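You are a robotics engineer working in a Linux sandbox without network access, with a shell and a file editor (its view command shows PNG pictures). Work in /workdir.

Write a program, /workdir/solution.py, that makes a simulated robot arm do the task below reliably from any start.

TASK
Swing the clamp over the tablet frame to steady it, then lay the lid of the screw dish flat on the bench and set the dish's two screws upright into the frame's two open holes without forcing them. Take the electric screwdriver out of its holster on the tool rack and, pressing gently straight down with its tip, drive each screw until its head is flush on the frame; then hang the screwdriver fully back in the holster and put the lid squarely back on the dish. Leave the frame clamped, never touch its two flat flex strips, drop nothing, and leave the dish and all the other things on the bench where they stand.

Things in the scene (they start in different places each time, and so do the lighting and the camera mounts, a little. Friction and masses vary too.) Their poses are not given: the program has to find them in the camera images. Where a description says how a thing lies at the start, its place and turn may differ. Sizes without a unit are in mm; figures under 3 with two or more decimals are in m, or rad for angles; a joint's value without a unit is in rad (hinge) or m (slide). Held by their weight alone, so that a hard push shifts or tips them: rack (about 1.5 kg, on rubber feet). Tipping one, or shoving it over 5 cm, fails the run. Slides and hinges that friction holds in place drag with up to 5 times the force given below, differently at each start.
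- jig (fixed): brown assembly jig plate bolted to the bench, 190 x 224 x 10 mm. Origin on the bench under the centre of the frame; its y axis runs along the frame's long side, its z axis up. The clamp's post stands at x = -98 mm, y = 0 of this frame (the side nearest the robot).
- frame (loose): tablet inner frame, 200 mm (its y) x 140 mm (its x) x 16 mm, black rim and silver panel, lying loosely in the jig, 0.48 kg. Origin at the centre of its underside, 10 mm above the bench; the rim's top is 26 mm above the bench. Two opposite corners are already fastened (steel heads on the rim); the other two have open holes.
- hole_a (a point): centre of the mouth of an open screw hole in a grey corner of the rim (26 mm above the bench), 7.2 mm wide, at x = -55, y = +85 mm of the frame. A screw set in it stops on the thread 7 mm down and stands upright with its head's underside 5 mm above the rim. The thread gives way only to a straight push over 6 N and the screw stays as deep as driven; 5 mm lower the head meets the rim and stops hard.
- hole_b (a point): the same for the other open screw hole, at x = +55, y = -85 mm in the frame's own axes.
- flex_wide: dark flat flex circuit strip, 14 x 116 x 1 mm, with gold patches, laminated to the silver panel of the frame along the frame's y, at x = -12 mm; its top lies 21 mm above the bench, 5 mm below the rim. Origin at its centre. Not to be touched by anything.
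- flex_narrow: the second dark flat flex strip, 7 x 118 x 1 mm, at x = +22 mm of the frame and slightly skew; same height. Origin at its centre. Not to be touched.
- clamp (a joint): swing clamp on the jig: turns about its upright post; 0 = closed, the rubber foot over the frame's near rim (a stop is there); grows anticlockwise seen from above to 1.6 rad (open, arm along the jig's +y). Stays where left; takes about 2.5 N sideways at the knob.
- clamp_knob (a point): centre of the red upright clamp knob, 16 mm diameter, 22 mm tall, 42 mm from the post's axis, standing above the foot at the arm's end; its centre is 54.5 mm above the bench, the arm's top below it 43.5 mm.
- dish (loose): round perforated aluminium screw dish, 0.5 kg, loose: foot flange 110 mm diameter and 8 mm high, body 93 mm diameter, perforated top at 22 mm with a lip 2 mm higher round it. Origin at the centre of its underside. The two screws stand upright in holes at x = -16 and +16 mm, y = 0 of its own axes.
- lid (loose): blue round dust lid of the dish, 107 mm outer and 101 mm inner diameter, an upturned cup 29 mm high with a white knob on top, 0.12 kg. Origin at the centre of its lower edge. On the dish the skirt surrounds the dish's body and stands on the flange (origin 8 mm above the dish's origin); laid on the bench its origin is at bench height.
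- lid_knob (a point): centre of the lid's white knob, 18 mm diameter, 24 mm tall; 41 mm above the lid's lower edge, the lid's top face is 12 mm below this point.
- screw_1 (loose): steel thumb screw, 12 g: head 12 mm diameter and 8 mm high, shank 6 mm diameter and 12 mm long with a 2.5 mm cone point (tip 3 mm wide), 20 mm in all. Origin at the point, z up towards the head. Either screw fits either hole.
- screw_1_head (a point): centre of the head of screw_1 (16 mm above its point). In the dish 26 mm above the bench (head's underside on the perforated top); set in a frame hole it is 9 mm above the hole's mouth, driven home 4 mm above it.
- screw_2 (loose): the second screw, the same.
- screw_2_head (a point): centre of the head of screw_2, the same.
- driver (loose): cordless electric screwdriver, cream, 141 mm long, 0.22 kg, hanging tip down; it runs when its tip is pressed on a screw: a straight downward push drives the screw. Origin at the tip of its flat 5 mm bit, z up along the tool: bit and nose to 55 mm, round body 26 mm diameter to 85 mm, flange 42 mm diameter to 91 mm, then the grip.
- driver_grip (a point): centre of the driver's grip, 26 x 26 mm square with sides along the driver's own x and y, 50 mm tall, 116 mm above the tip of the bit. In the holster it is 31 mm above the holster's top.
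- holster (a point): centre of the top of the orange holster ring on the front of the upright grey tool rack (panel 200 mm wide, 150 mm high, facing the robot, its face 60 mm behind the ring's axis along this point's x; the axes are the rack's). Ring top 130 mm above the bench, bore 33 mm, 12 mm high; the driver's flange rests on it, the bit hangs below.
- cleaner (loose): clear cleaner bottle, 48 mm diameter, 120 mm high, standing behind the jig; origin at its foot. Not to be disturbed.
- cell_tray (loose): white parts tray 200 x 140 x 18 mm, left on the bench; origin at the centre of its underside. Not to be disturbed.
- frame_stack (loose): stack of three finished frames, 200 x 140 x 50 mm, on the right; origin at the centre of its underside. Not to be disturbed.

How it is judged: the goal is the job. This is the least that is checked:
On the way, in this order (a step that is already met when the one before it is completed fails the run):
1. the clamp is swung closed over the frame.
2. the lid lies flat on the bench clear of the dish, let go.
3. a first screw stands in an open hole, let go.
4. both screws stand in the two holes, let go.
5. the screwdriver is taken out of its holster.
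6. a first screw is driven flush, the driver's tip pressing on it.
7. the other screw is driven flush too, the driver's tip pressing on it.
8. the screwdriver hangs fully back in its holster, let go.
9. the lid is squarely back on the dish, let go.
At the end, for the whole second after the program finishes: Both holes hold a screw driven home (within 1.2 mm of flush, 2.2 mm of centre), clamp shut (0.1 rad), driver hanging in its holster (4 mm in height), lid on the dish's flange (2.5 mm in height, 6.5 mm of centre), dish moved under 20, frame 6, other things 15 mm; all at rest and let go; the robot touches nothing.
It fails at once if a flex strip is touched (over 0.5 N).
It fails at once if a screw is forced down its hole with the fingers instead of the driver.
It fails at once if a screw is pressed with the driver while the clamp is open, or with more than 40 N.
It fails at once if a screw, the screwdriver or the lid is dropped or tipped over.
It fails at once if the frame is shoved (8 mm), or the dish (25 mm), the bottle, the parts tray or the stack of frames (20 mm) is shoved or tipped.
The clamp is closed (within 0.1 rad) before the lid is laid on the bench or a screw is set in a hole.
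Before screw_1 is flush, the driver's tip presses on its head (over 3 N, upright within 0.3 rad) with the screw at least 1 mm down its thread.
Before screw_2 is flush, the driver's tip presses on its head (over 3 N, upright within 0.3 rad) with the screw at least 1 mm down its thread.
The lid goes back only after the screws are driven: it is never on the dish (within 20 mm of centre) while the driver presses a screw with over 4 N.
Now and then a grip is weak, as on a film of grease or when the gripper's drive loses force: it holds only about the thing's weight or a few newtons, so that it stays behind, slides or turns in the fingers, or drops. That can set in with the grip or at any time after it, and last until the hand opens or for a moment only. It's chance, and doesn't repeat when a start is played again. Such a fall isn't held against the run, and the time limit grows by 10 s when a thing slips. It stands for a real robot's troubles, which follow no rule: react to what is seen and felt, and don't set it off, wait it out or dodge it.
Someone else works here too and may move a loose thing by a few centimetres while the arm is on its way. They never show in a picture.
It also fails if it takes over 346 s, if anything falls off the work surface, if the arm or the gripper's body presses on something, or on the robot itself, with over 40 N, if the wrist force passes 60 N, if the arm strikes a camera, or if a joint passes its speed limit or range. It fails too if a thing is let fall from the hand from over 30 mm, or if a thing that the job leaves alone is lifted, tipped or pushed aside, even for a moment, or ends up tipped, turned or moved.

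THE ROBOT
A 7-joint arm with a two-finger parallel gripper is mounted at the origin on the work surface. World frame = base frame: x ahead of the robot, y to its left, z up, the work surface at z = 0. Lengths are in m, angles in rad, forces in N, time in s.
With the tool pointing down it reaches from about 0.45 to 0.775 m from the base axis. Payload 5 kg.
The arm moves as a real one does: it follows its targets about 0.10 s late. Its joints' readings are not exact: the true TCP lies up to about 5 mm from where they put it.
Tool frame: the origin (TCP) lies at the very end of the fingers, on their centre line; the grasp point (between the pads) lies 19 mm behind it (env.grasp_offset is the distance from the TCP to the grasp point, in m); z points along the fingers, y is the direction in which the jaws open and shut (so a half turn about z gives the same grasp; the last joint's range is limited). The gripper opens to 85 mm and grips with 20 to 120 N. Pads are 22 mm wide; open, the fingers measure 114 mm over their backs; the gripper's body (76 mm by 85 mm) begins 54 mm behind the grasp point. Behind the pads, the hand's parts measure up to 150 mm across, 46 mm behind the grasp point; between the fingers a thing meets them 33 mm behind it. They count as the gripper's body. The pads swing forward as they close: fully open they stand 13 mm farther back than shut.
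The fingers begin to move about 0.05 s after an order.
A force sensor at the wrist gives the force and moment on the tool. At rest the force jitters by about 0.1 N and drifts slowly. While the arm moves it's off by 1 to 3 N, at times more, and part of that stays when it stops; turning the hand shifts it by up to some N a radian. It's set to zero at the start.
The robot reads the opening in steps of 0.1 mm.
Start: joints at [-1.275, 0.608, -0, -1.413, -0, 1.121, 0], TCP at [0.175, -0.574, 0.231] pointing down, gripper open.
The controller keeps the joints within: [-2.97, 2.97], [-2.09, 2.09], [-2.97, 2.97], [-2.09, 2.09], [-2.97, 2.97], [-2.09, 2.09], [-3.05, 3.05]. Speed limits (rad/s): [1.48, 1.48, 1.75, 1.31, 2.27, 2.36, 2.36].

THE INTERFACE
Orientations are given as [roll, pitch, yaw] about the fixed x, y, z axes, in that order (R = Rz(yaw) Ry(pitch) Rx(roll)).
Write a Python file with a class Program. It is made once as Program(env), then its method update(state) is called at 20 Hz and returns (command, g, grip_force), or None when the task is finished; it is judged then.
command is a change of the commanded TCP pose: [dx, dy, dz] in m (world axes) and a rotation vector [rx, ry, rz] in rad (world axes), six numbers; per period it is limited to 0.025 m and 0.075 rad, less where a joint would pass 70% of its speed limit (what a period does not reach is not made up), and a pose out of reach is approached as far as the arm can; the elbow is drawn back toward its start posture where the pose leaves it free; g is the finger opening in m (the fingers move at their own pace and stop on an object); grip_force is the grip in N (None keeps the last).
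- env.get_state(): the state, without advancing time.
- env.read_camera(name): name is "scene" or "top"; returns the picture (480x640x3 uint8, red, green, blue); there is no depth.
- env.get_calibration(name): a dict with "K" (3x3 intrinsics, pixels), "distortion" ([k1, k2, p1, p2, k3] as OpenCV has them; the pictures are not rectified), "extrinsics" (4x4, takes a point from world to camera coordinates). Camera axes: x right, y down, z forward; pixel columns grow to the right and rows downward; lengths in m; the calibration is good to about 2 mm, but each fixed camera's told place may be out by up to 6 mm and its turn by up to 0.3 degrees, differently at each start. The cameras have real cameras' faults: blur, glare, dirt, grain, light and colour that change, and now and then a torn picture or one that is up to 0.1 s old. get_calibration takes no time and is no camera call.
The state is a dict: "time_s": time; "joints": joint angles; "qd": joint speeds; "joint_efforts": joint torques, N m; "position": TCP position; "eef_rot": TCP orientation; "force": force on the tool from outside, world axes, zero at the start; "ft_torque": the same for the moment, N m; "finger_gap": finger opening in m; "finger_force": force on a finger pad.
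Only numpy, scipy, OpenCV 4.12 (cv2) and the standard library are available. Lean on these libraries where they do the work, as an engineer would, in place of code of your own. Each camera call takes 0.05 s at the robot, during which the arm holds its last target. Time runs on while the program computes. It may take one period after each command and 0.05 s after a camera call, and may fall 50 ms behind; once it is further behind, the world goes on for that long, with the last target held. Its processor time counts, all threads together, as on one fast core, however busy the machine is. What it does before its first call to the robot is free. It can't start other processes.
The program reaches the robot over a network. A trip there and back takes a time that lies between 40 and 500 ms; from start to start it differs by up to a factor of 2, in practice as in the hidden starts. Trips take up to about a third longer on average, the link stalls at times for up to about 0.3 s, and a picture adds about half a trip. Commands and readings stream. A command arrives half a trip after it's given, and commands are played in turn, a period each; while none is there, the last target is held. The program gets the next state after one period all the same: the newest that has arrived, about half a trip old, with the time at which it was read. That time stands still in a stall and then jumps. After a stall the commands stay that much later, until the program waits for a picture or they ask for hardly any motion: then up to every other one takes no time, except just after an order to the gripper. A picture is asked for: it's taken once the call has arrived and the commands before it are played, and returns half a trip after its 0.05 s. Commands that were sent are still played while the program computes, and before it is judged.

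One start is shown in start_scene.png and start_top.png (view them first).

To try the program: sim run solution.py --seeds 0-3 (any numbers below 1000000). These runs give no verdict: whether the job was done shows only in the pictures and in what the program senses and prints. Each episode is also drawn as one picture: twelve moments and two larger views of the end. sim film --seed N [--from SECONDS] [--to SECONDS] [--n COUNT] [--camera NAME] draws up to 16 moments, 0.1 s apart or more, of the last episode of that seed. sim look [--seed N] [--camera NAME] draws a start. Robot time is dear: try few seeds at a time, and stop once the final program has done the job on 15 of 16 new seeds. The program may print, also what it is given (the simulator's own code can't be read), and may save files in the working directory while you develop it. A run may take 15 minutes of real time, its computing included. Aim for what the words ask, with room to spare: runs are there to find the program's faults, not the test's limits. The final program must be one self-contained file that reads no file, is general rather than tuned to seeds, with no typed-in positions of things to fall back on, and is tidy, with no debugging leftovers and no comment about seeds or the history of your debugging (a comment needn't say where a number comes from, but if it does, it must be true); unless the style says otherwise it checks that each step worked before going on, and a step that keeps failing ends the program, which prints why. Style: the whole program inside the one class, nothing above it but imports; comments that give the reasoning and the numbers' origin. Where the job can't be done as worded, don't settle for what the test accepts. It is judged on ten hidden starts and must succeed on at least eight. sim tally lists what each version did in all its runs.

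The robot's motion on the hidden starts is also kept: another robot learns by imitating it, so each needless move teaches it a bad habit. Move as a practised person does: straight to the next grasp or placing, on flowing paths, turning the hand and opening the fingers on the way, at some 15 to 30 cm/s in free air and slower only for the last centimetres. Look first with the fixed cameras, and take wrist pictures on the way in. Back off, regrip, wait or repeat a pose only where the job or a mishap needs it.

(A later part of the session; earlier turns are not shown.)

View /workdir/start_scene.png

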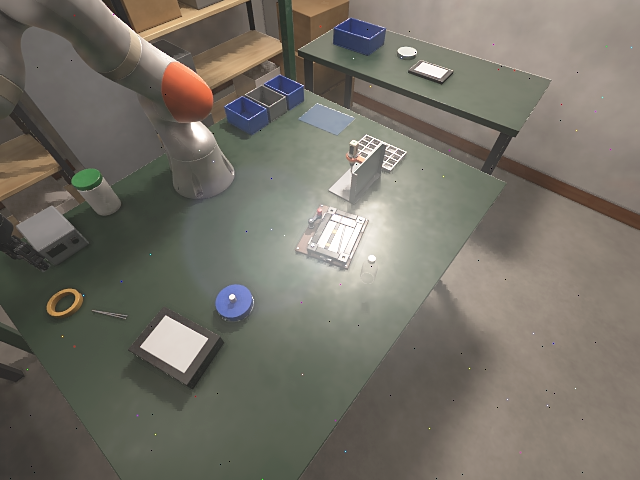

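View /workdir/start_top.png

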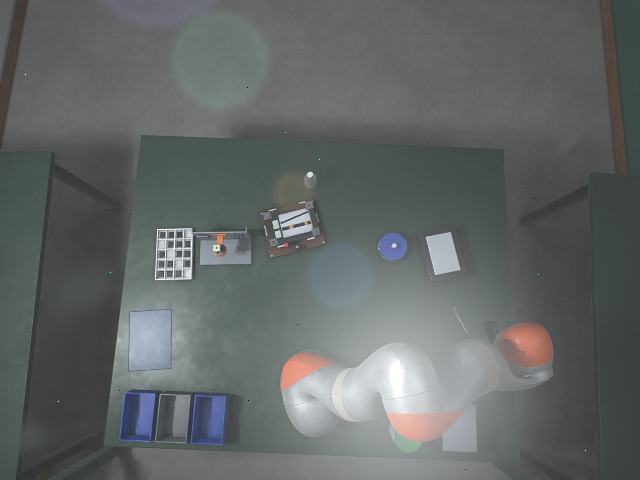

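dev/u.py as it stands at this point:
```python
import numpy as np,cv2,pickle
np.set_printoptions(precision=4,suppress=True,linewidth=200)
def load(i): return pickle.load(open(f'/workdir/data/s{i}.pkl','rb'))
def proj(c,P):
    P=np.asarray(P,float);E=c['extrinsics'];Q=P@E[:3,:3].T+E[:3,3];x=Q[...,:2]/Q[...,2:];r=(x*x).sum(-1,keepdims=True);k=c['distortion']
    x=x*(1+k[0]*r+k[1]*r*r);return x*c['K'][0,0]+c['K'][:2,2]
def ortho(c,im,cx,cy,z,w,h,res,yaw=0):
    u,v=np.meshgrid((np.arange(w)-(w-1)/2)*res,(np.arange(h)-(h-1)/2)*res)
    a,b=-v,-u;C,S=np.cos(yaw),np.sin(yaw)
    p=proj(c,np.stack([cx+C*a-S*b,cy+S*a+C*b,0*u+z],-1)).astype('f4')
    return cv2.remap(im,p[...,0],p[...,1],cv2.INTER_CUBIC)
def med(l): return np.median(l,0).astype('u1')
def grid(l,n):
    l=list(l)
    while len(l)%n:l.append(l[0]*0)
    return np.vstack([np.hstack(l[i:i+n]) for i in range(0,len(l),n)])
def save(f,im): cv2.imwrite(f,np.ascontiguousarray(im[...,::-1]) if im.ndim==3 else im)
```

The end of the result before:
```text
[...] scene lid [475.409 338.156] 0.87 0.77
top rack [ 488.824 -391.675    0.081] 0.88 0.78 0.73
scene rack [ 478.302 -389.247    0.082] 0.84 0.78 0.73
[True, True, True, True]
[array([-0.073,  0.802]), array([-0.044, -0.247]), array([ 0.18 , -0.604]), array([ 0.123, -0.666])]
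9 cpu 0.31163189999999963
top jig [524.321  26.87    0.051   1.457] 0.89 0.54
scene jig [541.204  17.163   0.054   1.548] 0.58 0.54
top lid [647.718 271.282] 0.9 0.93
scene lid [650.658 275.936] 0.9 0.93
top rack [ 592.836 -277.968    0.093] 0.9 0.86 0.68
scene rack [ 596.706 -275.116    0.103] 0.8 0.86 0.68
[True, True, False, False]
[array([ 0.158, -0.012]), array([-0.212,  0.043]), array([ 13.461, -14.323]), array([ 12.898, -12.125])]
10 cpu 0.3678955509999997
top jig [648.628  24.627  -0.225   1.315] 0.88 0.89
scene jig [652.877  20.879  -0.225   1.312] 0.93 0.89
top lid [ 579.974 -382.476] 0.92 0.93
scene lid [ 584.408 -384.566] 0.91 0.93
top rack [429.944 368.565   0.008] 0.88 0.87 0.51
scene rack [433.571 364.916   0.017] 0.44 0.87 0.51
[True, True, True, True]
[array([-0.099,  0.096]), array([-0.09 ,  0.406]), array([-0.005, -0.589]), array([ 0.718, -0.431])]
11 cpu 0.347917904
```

```bash
cd /workdir/dev; cat > wrap.py <<'E'

import pickle as _p, time as _t
_Base=Program
class Program(_Base):
    def __init__(s,env):
        s._log=[];s._pics=[];s.tag=''
        class E:
            def __getattr__(e,k): return getattr(env,k)
            def read_camera(e,n):
                im=env.read_camera(n);s._pics.append((n,len(s._log),s.target.copy(),s.opening,im,s.errors.copy(),s._where()));return im
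        np.set_printoptions(precision=2,suppress=True,linewidth=200)
        s._cal={n:env.get_calibration(n) for n in('top','scene')}
        super().__init__(E())
    def _where(s):
        import sys
        f=sys._getframe(2);o=[]
        while f and f.f_code.co_name!='update': o.append(f.f_code.co_name);f=f.f_back
        return '/'.join(o[::-1])
    def _dump(s):
        key='%d'%round(abs(s._cal['top']['extrinsics'][0][3])*1e7)
        _p.dump(dict(log=s._log,pics=s._pics,cal=s._cal,vars={k:v for k,v in vars(s).items() if k in('jig','lid','dish','rack','errors','doubt')}),open('data/r_%s.pkl'%key,'wb'));print('KEY',key)
    def update(s,st):
        try: r=super().update(st)
        except BaseException: s._dump();raise
        g=s.job;o=[]
        while g is not None and hasattr(g,'gi_code'): o.append(g.gi_code.co_name);g=g.gi_yieldfrom
        s._log.append((st,s.target.copy(),s.opening,s.tag+'/'.join(o[1:])))
        if r is None: s._dump()
        return r
E
cat > run.sh <<'E'
# usage: run.sh file seeds
cd /workdir; sim run $1 --seeds $2 > /tmp/out.txt 2>&1
awk '/^seed /{s=$2;sub(":","",s)} /KEY/{system("mv data/r_"$2".pkl data/r"s".pkl")}' /tmp/out.txt; grep -v KEY /tmp/out.txt
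E
cat > e1.py <<'E'
    def slow(s,d,v,lim,far):
        yield from s.hold(.8)
        f0=s.state['force'].copy();d=np.array(d,float)
        for i in range(int(far/v/.05)):
            if np.linalg.norm(s.state['force']-f0)>lim:break
            yield s.target+d*v*.05
        yield from s.hold(1)
    def work(s):
        s.survey()
        yaw=np.mean([p[2] for p in s.jig.values()]);ang=np.mean([p[3] for p in s.jig.values()])
        post=s.reach({c:s.on(p,s.POST) for c,p in s.jig.items()},54)
        def at(a,z,t=0): return (*(post+42*s.heading(yaw+a)-t*s.heading(yaw+a+np.pi/2)),z,yaw+a)
        s.opening=44
        yield from s.move(at(ang,230),at(ang,85),(*at(ang,55),50))
        yield from s.move(*[(*at(a,55,14),25) for a in np.linspace(ang,.25,6)])
        s.tag='stop'
        yield from s.slow([*-s.heading(yaw+np.pi/2),0,-.015],2,18,22)
        yield from s.move((*at(0,55,0),10))
        s.tag='grip';yield from s.hold(.6);s.squeeze=20
        for g in np.arange(44,10,-.4):
            s.opening=g;yield s.target
        yield from s.hold(.6);s.opening=44;yield from s.hold(.6)
        s.tag=''
        L=s.reach(s.lid,37)
        yield from s.move(at(0,220),(*L,220,0),(*L,70,0),(*L,43,0,50))
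        s.tag='lid'
        yield from s.slow([0,0,-1,0],2,8,14)
        yield from s.move(s.target+[0,0,4,0]);yield from s.hold(.6)
        s.opening=0;s.squeeze=40;yield from s.hold(1.2);z=s.target[2]
        yield from s.move((*L,100,0));yield from s.hold(1);s.look()
        s.tag='put'
        Q=L+([110,0] if L[0]<560 else [-140,-30]);Q=L+(Q-L)*140/np.linalg.norm(Q-L)
        yield from s.move((*Q,100,1.57),(*Q,z-4,1.57))
        yield from s.slow([0,0,-1,0],2,8,14)
        s.opening=44;yield from s.hold(.6)
        yield from s.move((*Q,130,1.57));s.look();yield from s.hold(.6)
        yield from s.move((*Q,230,1.57),(300,-500,230,0));s.look(count=3)
E
cat ../solution.py wrap.py e1.py > t.py; sh run.sh dev/t.py 2-3
cat > lg.py <<'E'
from u import *
import sys
d=pickle.load(open(f'/workdir/data/r{sys.argv[1]}.pkl','rb'));L=d['log']
a,b,k=float(sys.argv[2]),float(sys.argv[3]),int(sys.argv[4])
f=lambda v,n=1:' '.join(f'{x:6.{n}f}' for x in v)
for i,(s,t,o,tag) in enumerate(L):
  if a<=s['time_s']<=b and i%k==0: print(f"{s['time_s']:.2f}",f(t[:3]),f'{t[3]:.2f}','|e',f(s['position']*1000-t[:3],2),'|F',f(s['force']),'|M',f(s['ft_torque']*1000,0),f"|{o:.1f} {s['finger_gap']*1000:.1f} {s['finger_force']:.1f}",tag[-32:])
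E
cat > pl.py <<'E'
from u import *
import sys
d=pickle.load(open(f'/workdir/data/r{sys.argv[1]}.pkl','rb'));L=d['log']
if len(sys.argv)>2: L=[l for l in L if float(sys.argv[2])<=l[0]['time_s']<=float(sys.argv[3])]
T=np.array([l[0]['time_s'] for l in L]);g=lambda k:np.array([l[0][k] for l in L]);W=1900;H=230
X=((T-T[0])/(T[-1]-T[0])*(W-60)+55)
rows=[]
for n,Y in [('z',np.c_[g('position')[:,2]*1000,[l[1][2] for l in L]]),('err',np.clip(g('position')*1000-np.array([l[1][:3] for l in L]),-3,3)),('F',g('force')),('Mxy',g('ft_torque')[:,:2]*1000),('Mz',g('ft_torque')[:,2:]*1000),('gap,ff',np.c_[g('finger_gap')*1000,g('finger_force')])]:
  im=np.full((H,W,3),255,'u1');lo,hi=Y.min(),Y.max()+1e-6;y=lambda v:H-10-(v-lo)/(hi-lo)*(H-25)
  for v in np.linspace(lo,hi,5): cv2.line(im,(55,int(y(v))),(W,int(y(v))),(220,)*3);cv2.putText(im,f'{v:.1f}',(0,int(y(v))),0,.4,(0,0,0))
  for t in range(int(T[0])+1,int(T[-1])+1,1 if T[-1]-T[0]<40 else 2): x=int(np.interp(t,T,X));cv2.line(im,(x,0),(x,H),(230,)*3);cv2.putText(im,str(t),(x,H-1),0,.35,(0,0,0))
  for c,v in zip([(255,0,0),(0,160,0),(0,0,255)],Y.T): cv2.polylines(im,[np.c_[X,y(v)].astype('i4')],0,c,1,16)
  cv2.putText(im,n,(60,12),0,.5,(0,0,0));rows.append(im)
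save(f'/tmp/p{sys.argv[1]}.png',np.vstack(rows))
E
python3 pl.py 2; python3 pl.py 3
```

View /tmp/p2.png

```text
seed 2: ran (55.93 s, 0.27 s of it while the program computed)
  peaks (forces smoothed over 0.04 s; joint_speed as a share of its limit): {'wrist_N': 31.19, 'joint_speed': 0.59}
  printed:
    top jig [564.47  18.96   0.12   1.33] 0.95 0.92
    scene jig [554.09  21.73   0.12   1.31] 0.94 0.92
    top lid [ 661.41 -200.02] 0.93 0.95
    scene lid [ 650.9  -196.67] 0.89 0.95
    top rack [573.73 378.94   0.07] 0.67 0.85 0.45
    scene rack [560.99 383.91   0.08] 0.64 0.85 0.45
    [True, True, True, True]
    [array([-0.48,  0.22]), array([-0.03,  0.26]), array([ 0.47, -0.42]), array([ 1.02, -0.87])]
seed 3: ran (54.16 s, 0.33 s of it while the program computed)
  peaks (forces smoothed over 0.04 s; joint_speed as a share of its limit): {'wrist_N': 33.96, 'joint_speed': 0.58}
  printed:
    top jig [581.16 112.11  -0.18   1.05] 0.94 0.81
    scene jig [580.93 116.5   -0.18   1.04] 0.93 0.81
    top lid [470.46 329.84] 0.9 0.95
    scene lid [470.64 332.57] 0.89 0.95
    top rack [ 548.8  -245.8     0.06] 0.65 0.9 0.7
    scene rack [ 549.06 -240.09    0.06] 0.79 0.9 0.7
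    [True, True, True, True]
    [array([ 0.24, -0.47]), array([-0.15,  0.21]), array([-0.15,  0.51]), array([ 0.03, -0.4 ])]
seed 2 drawn, picture: /workdir/pics/film_14_2.png
seed 3 drawn, picture: /workdir/pics/film_14_3.png
2 run
```

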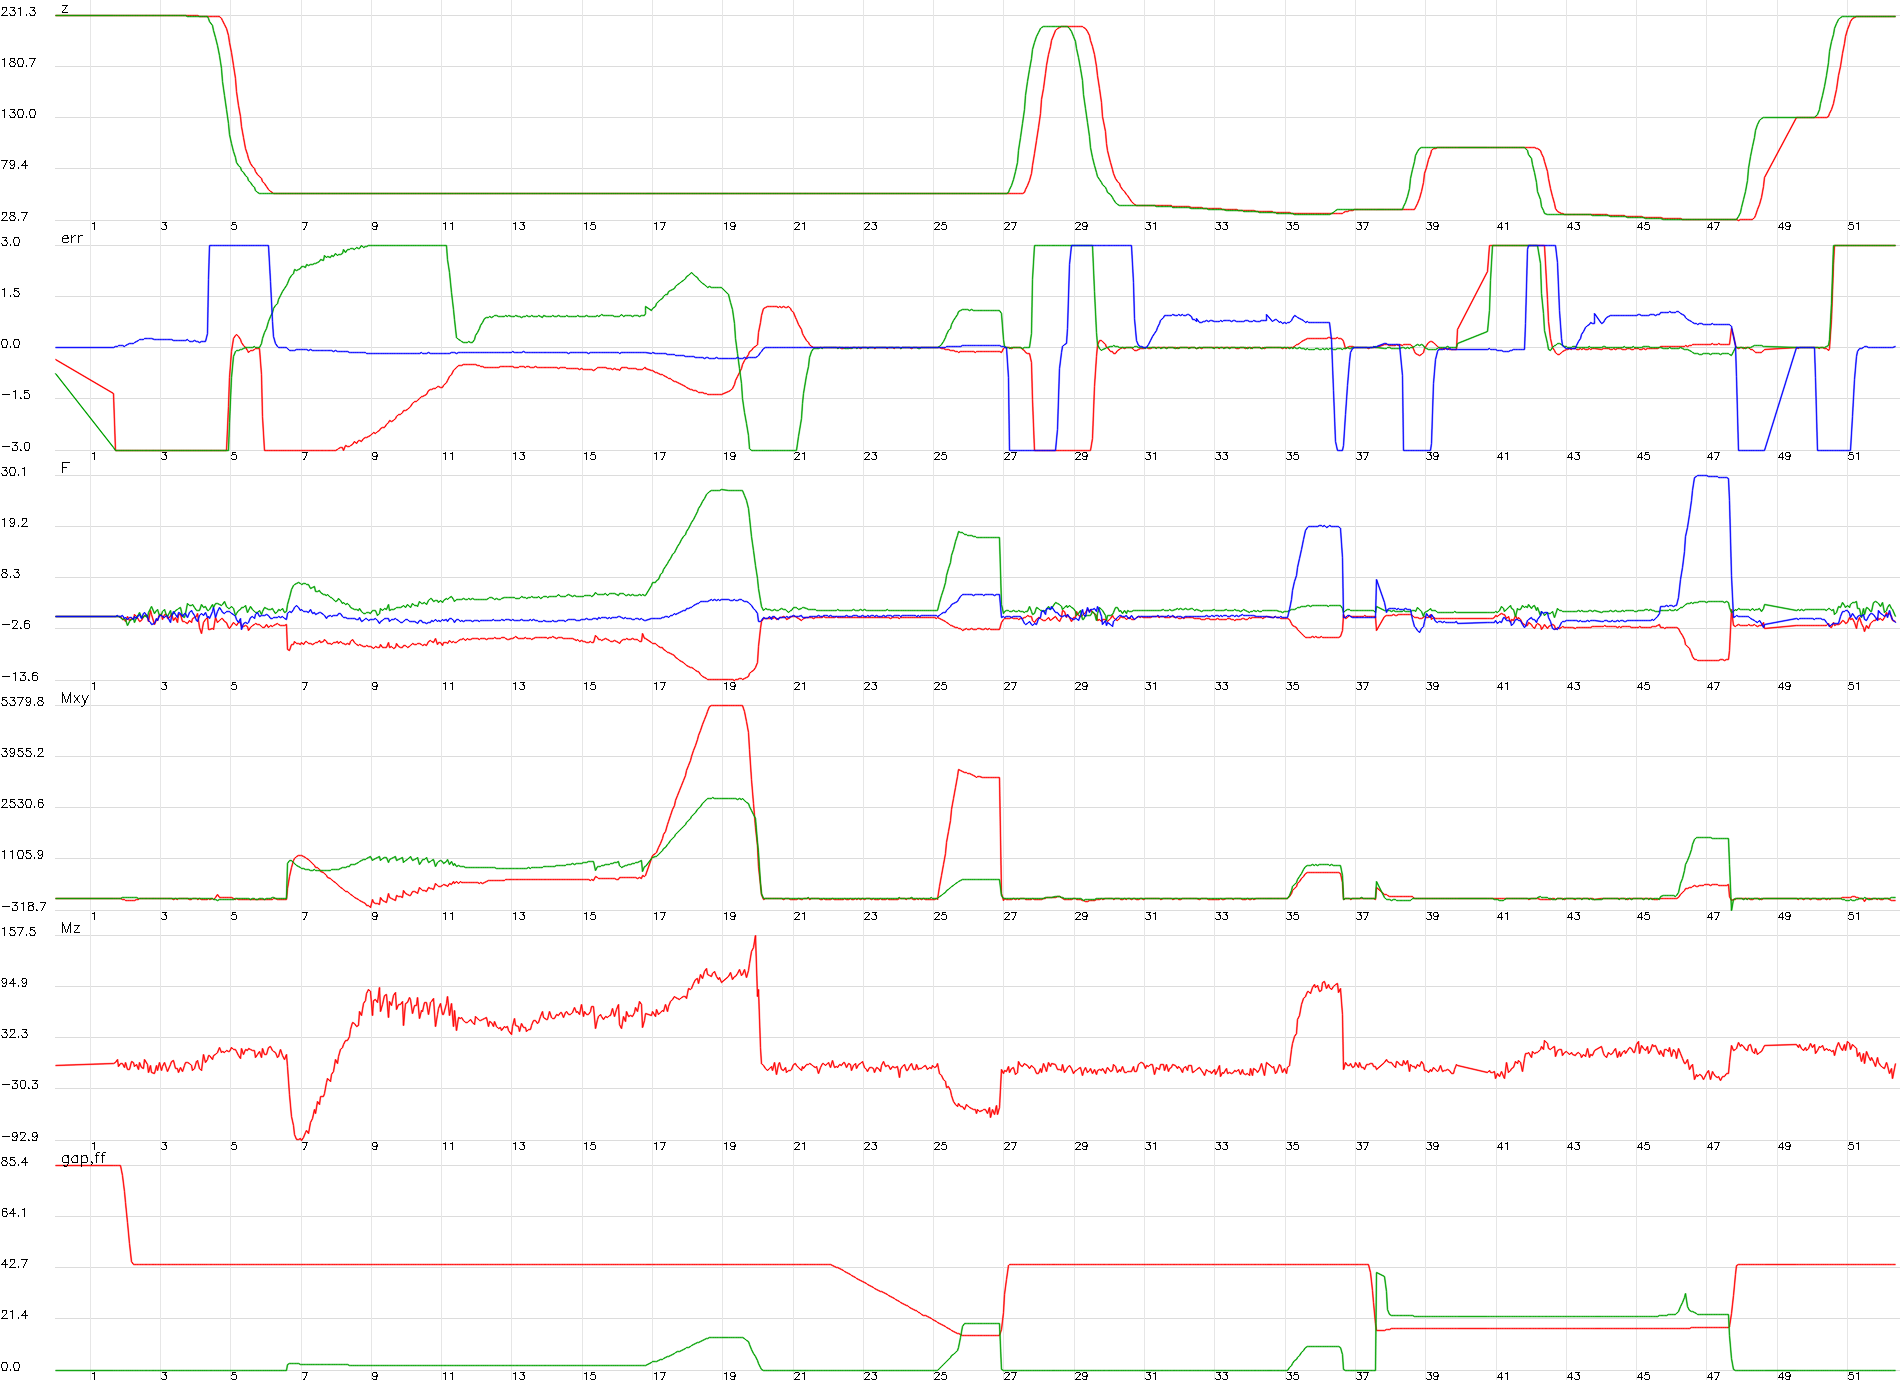

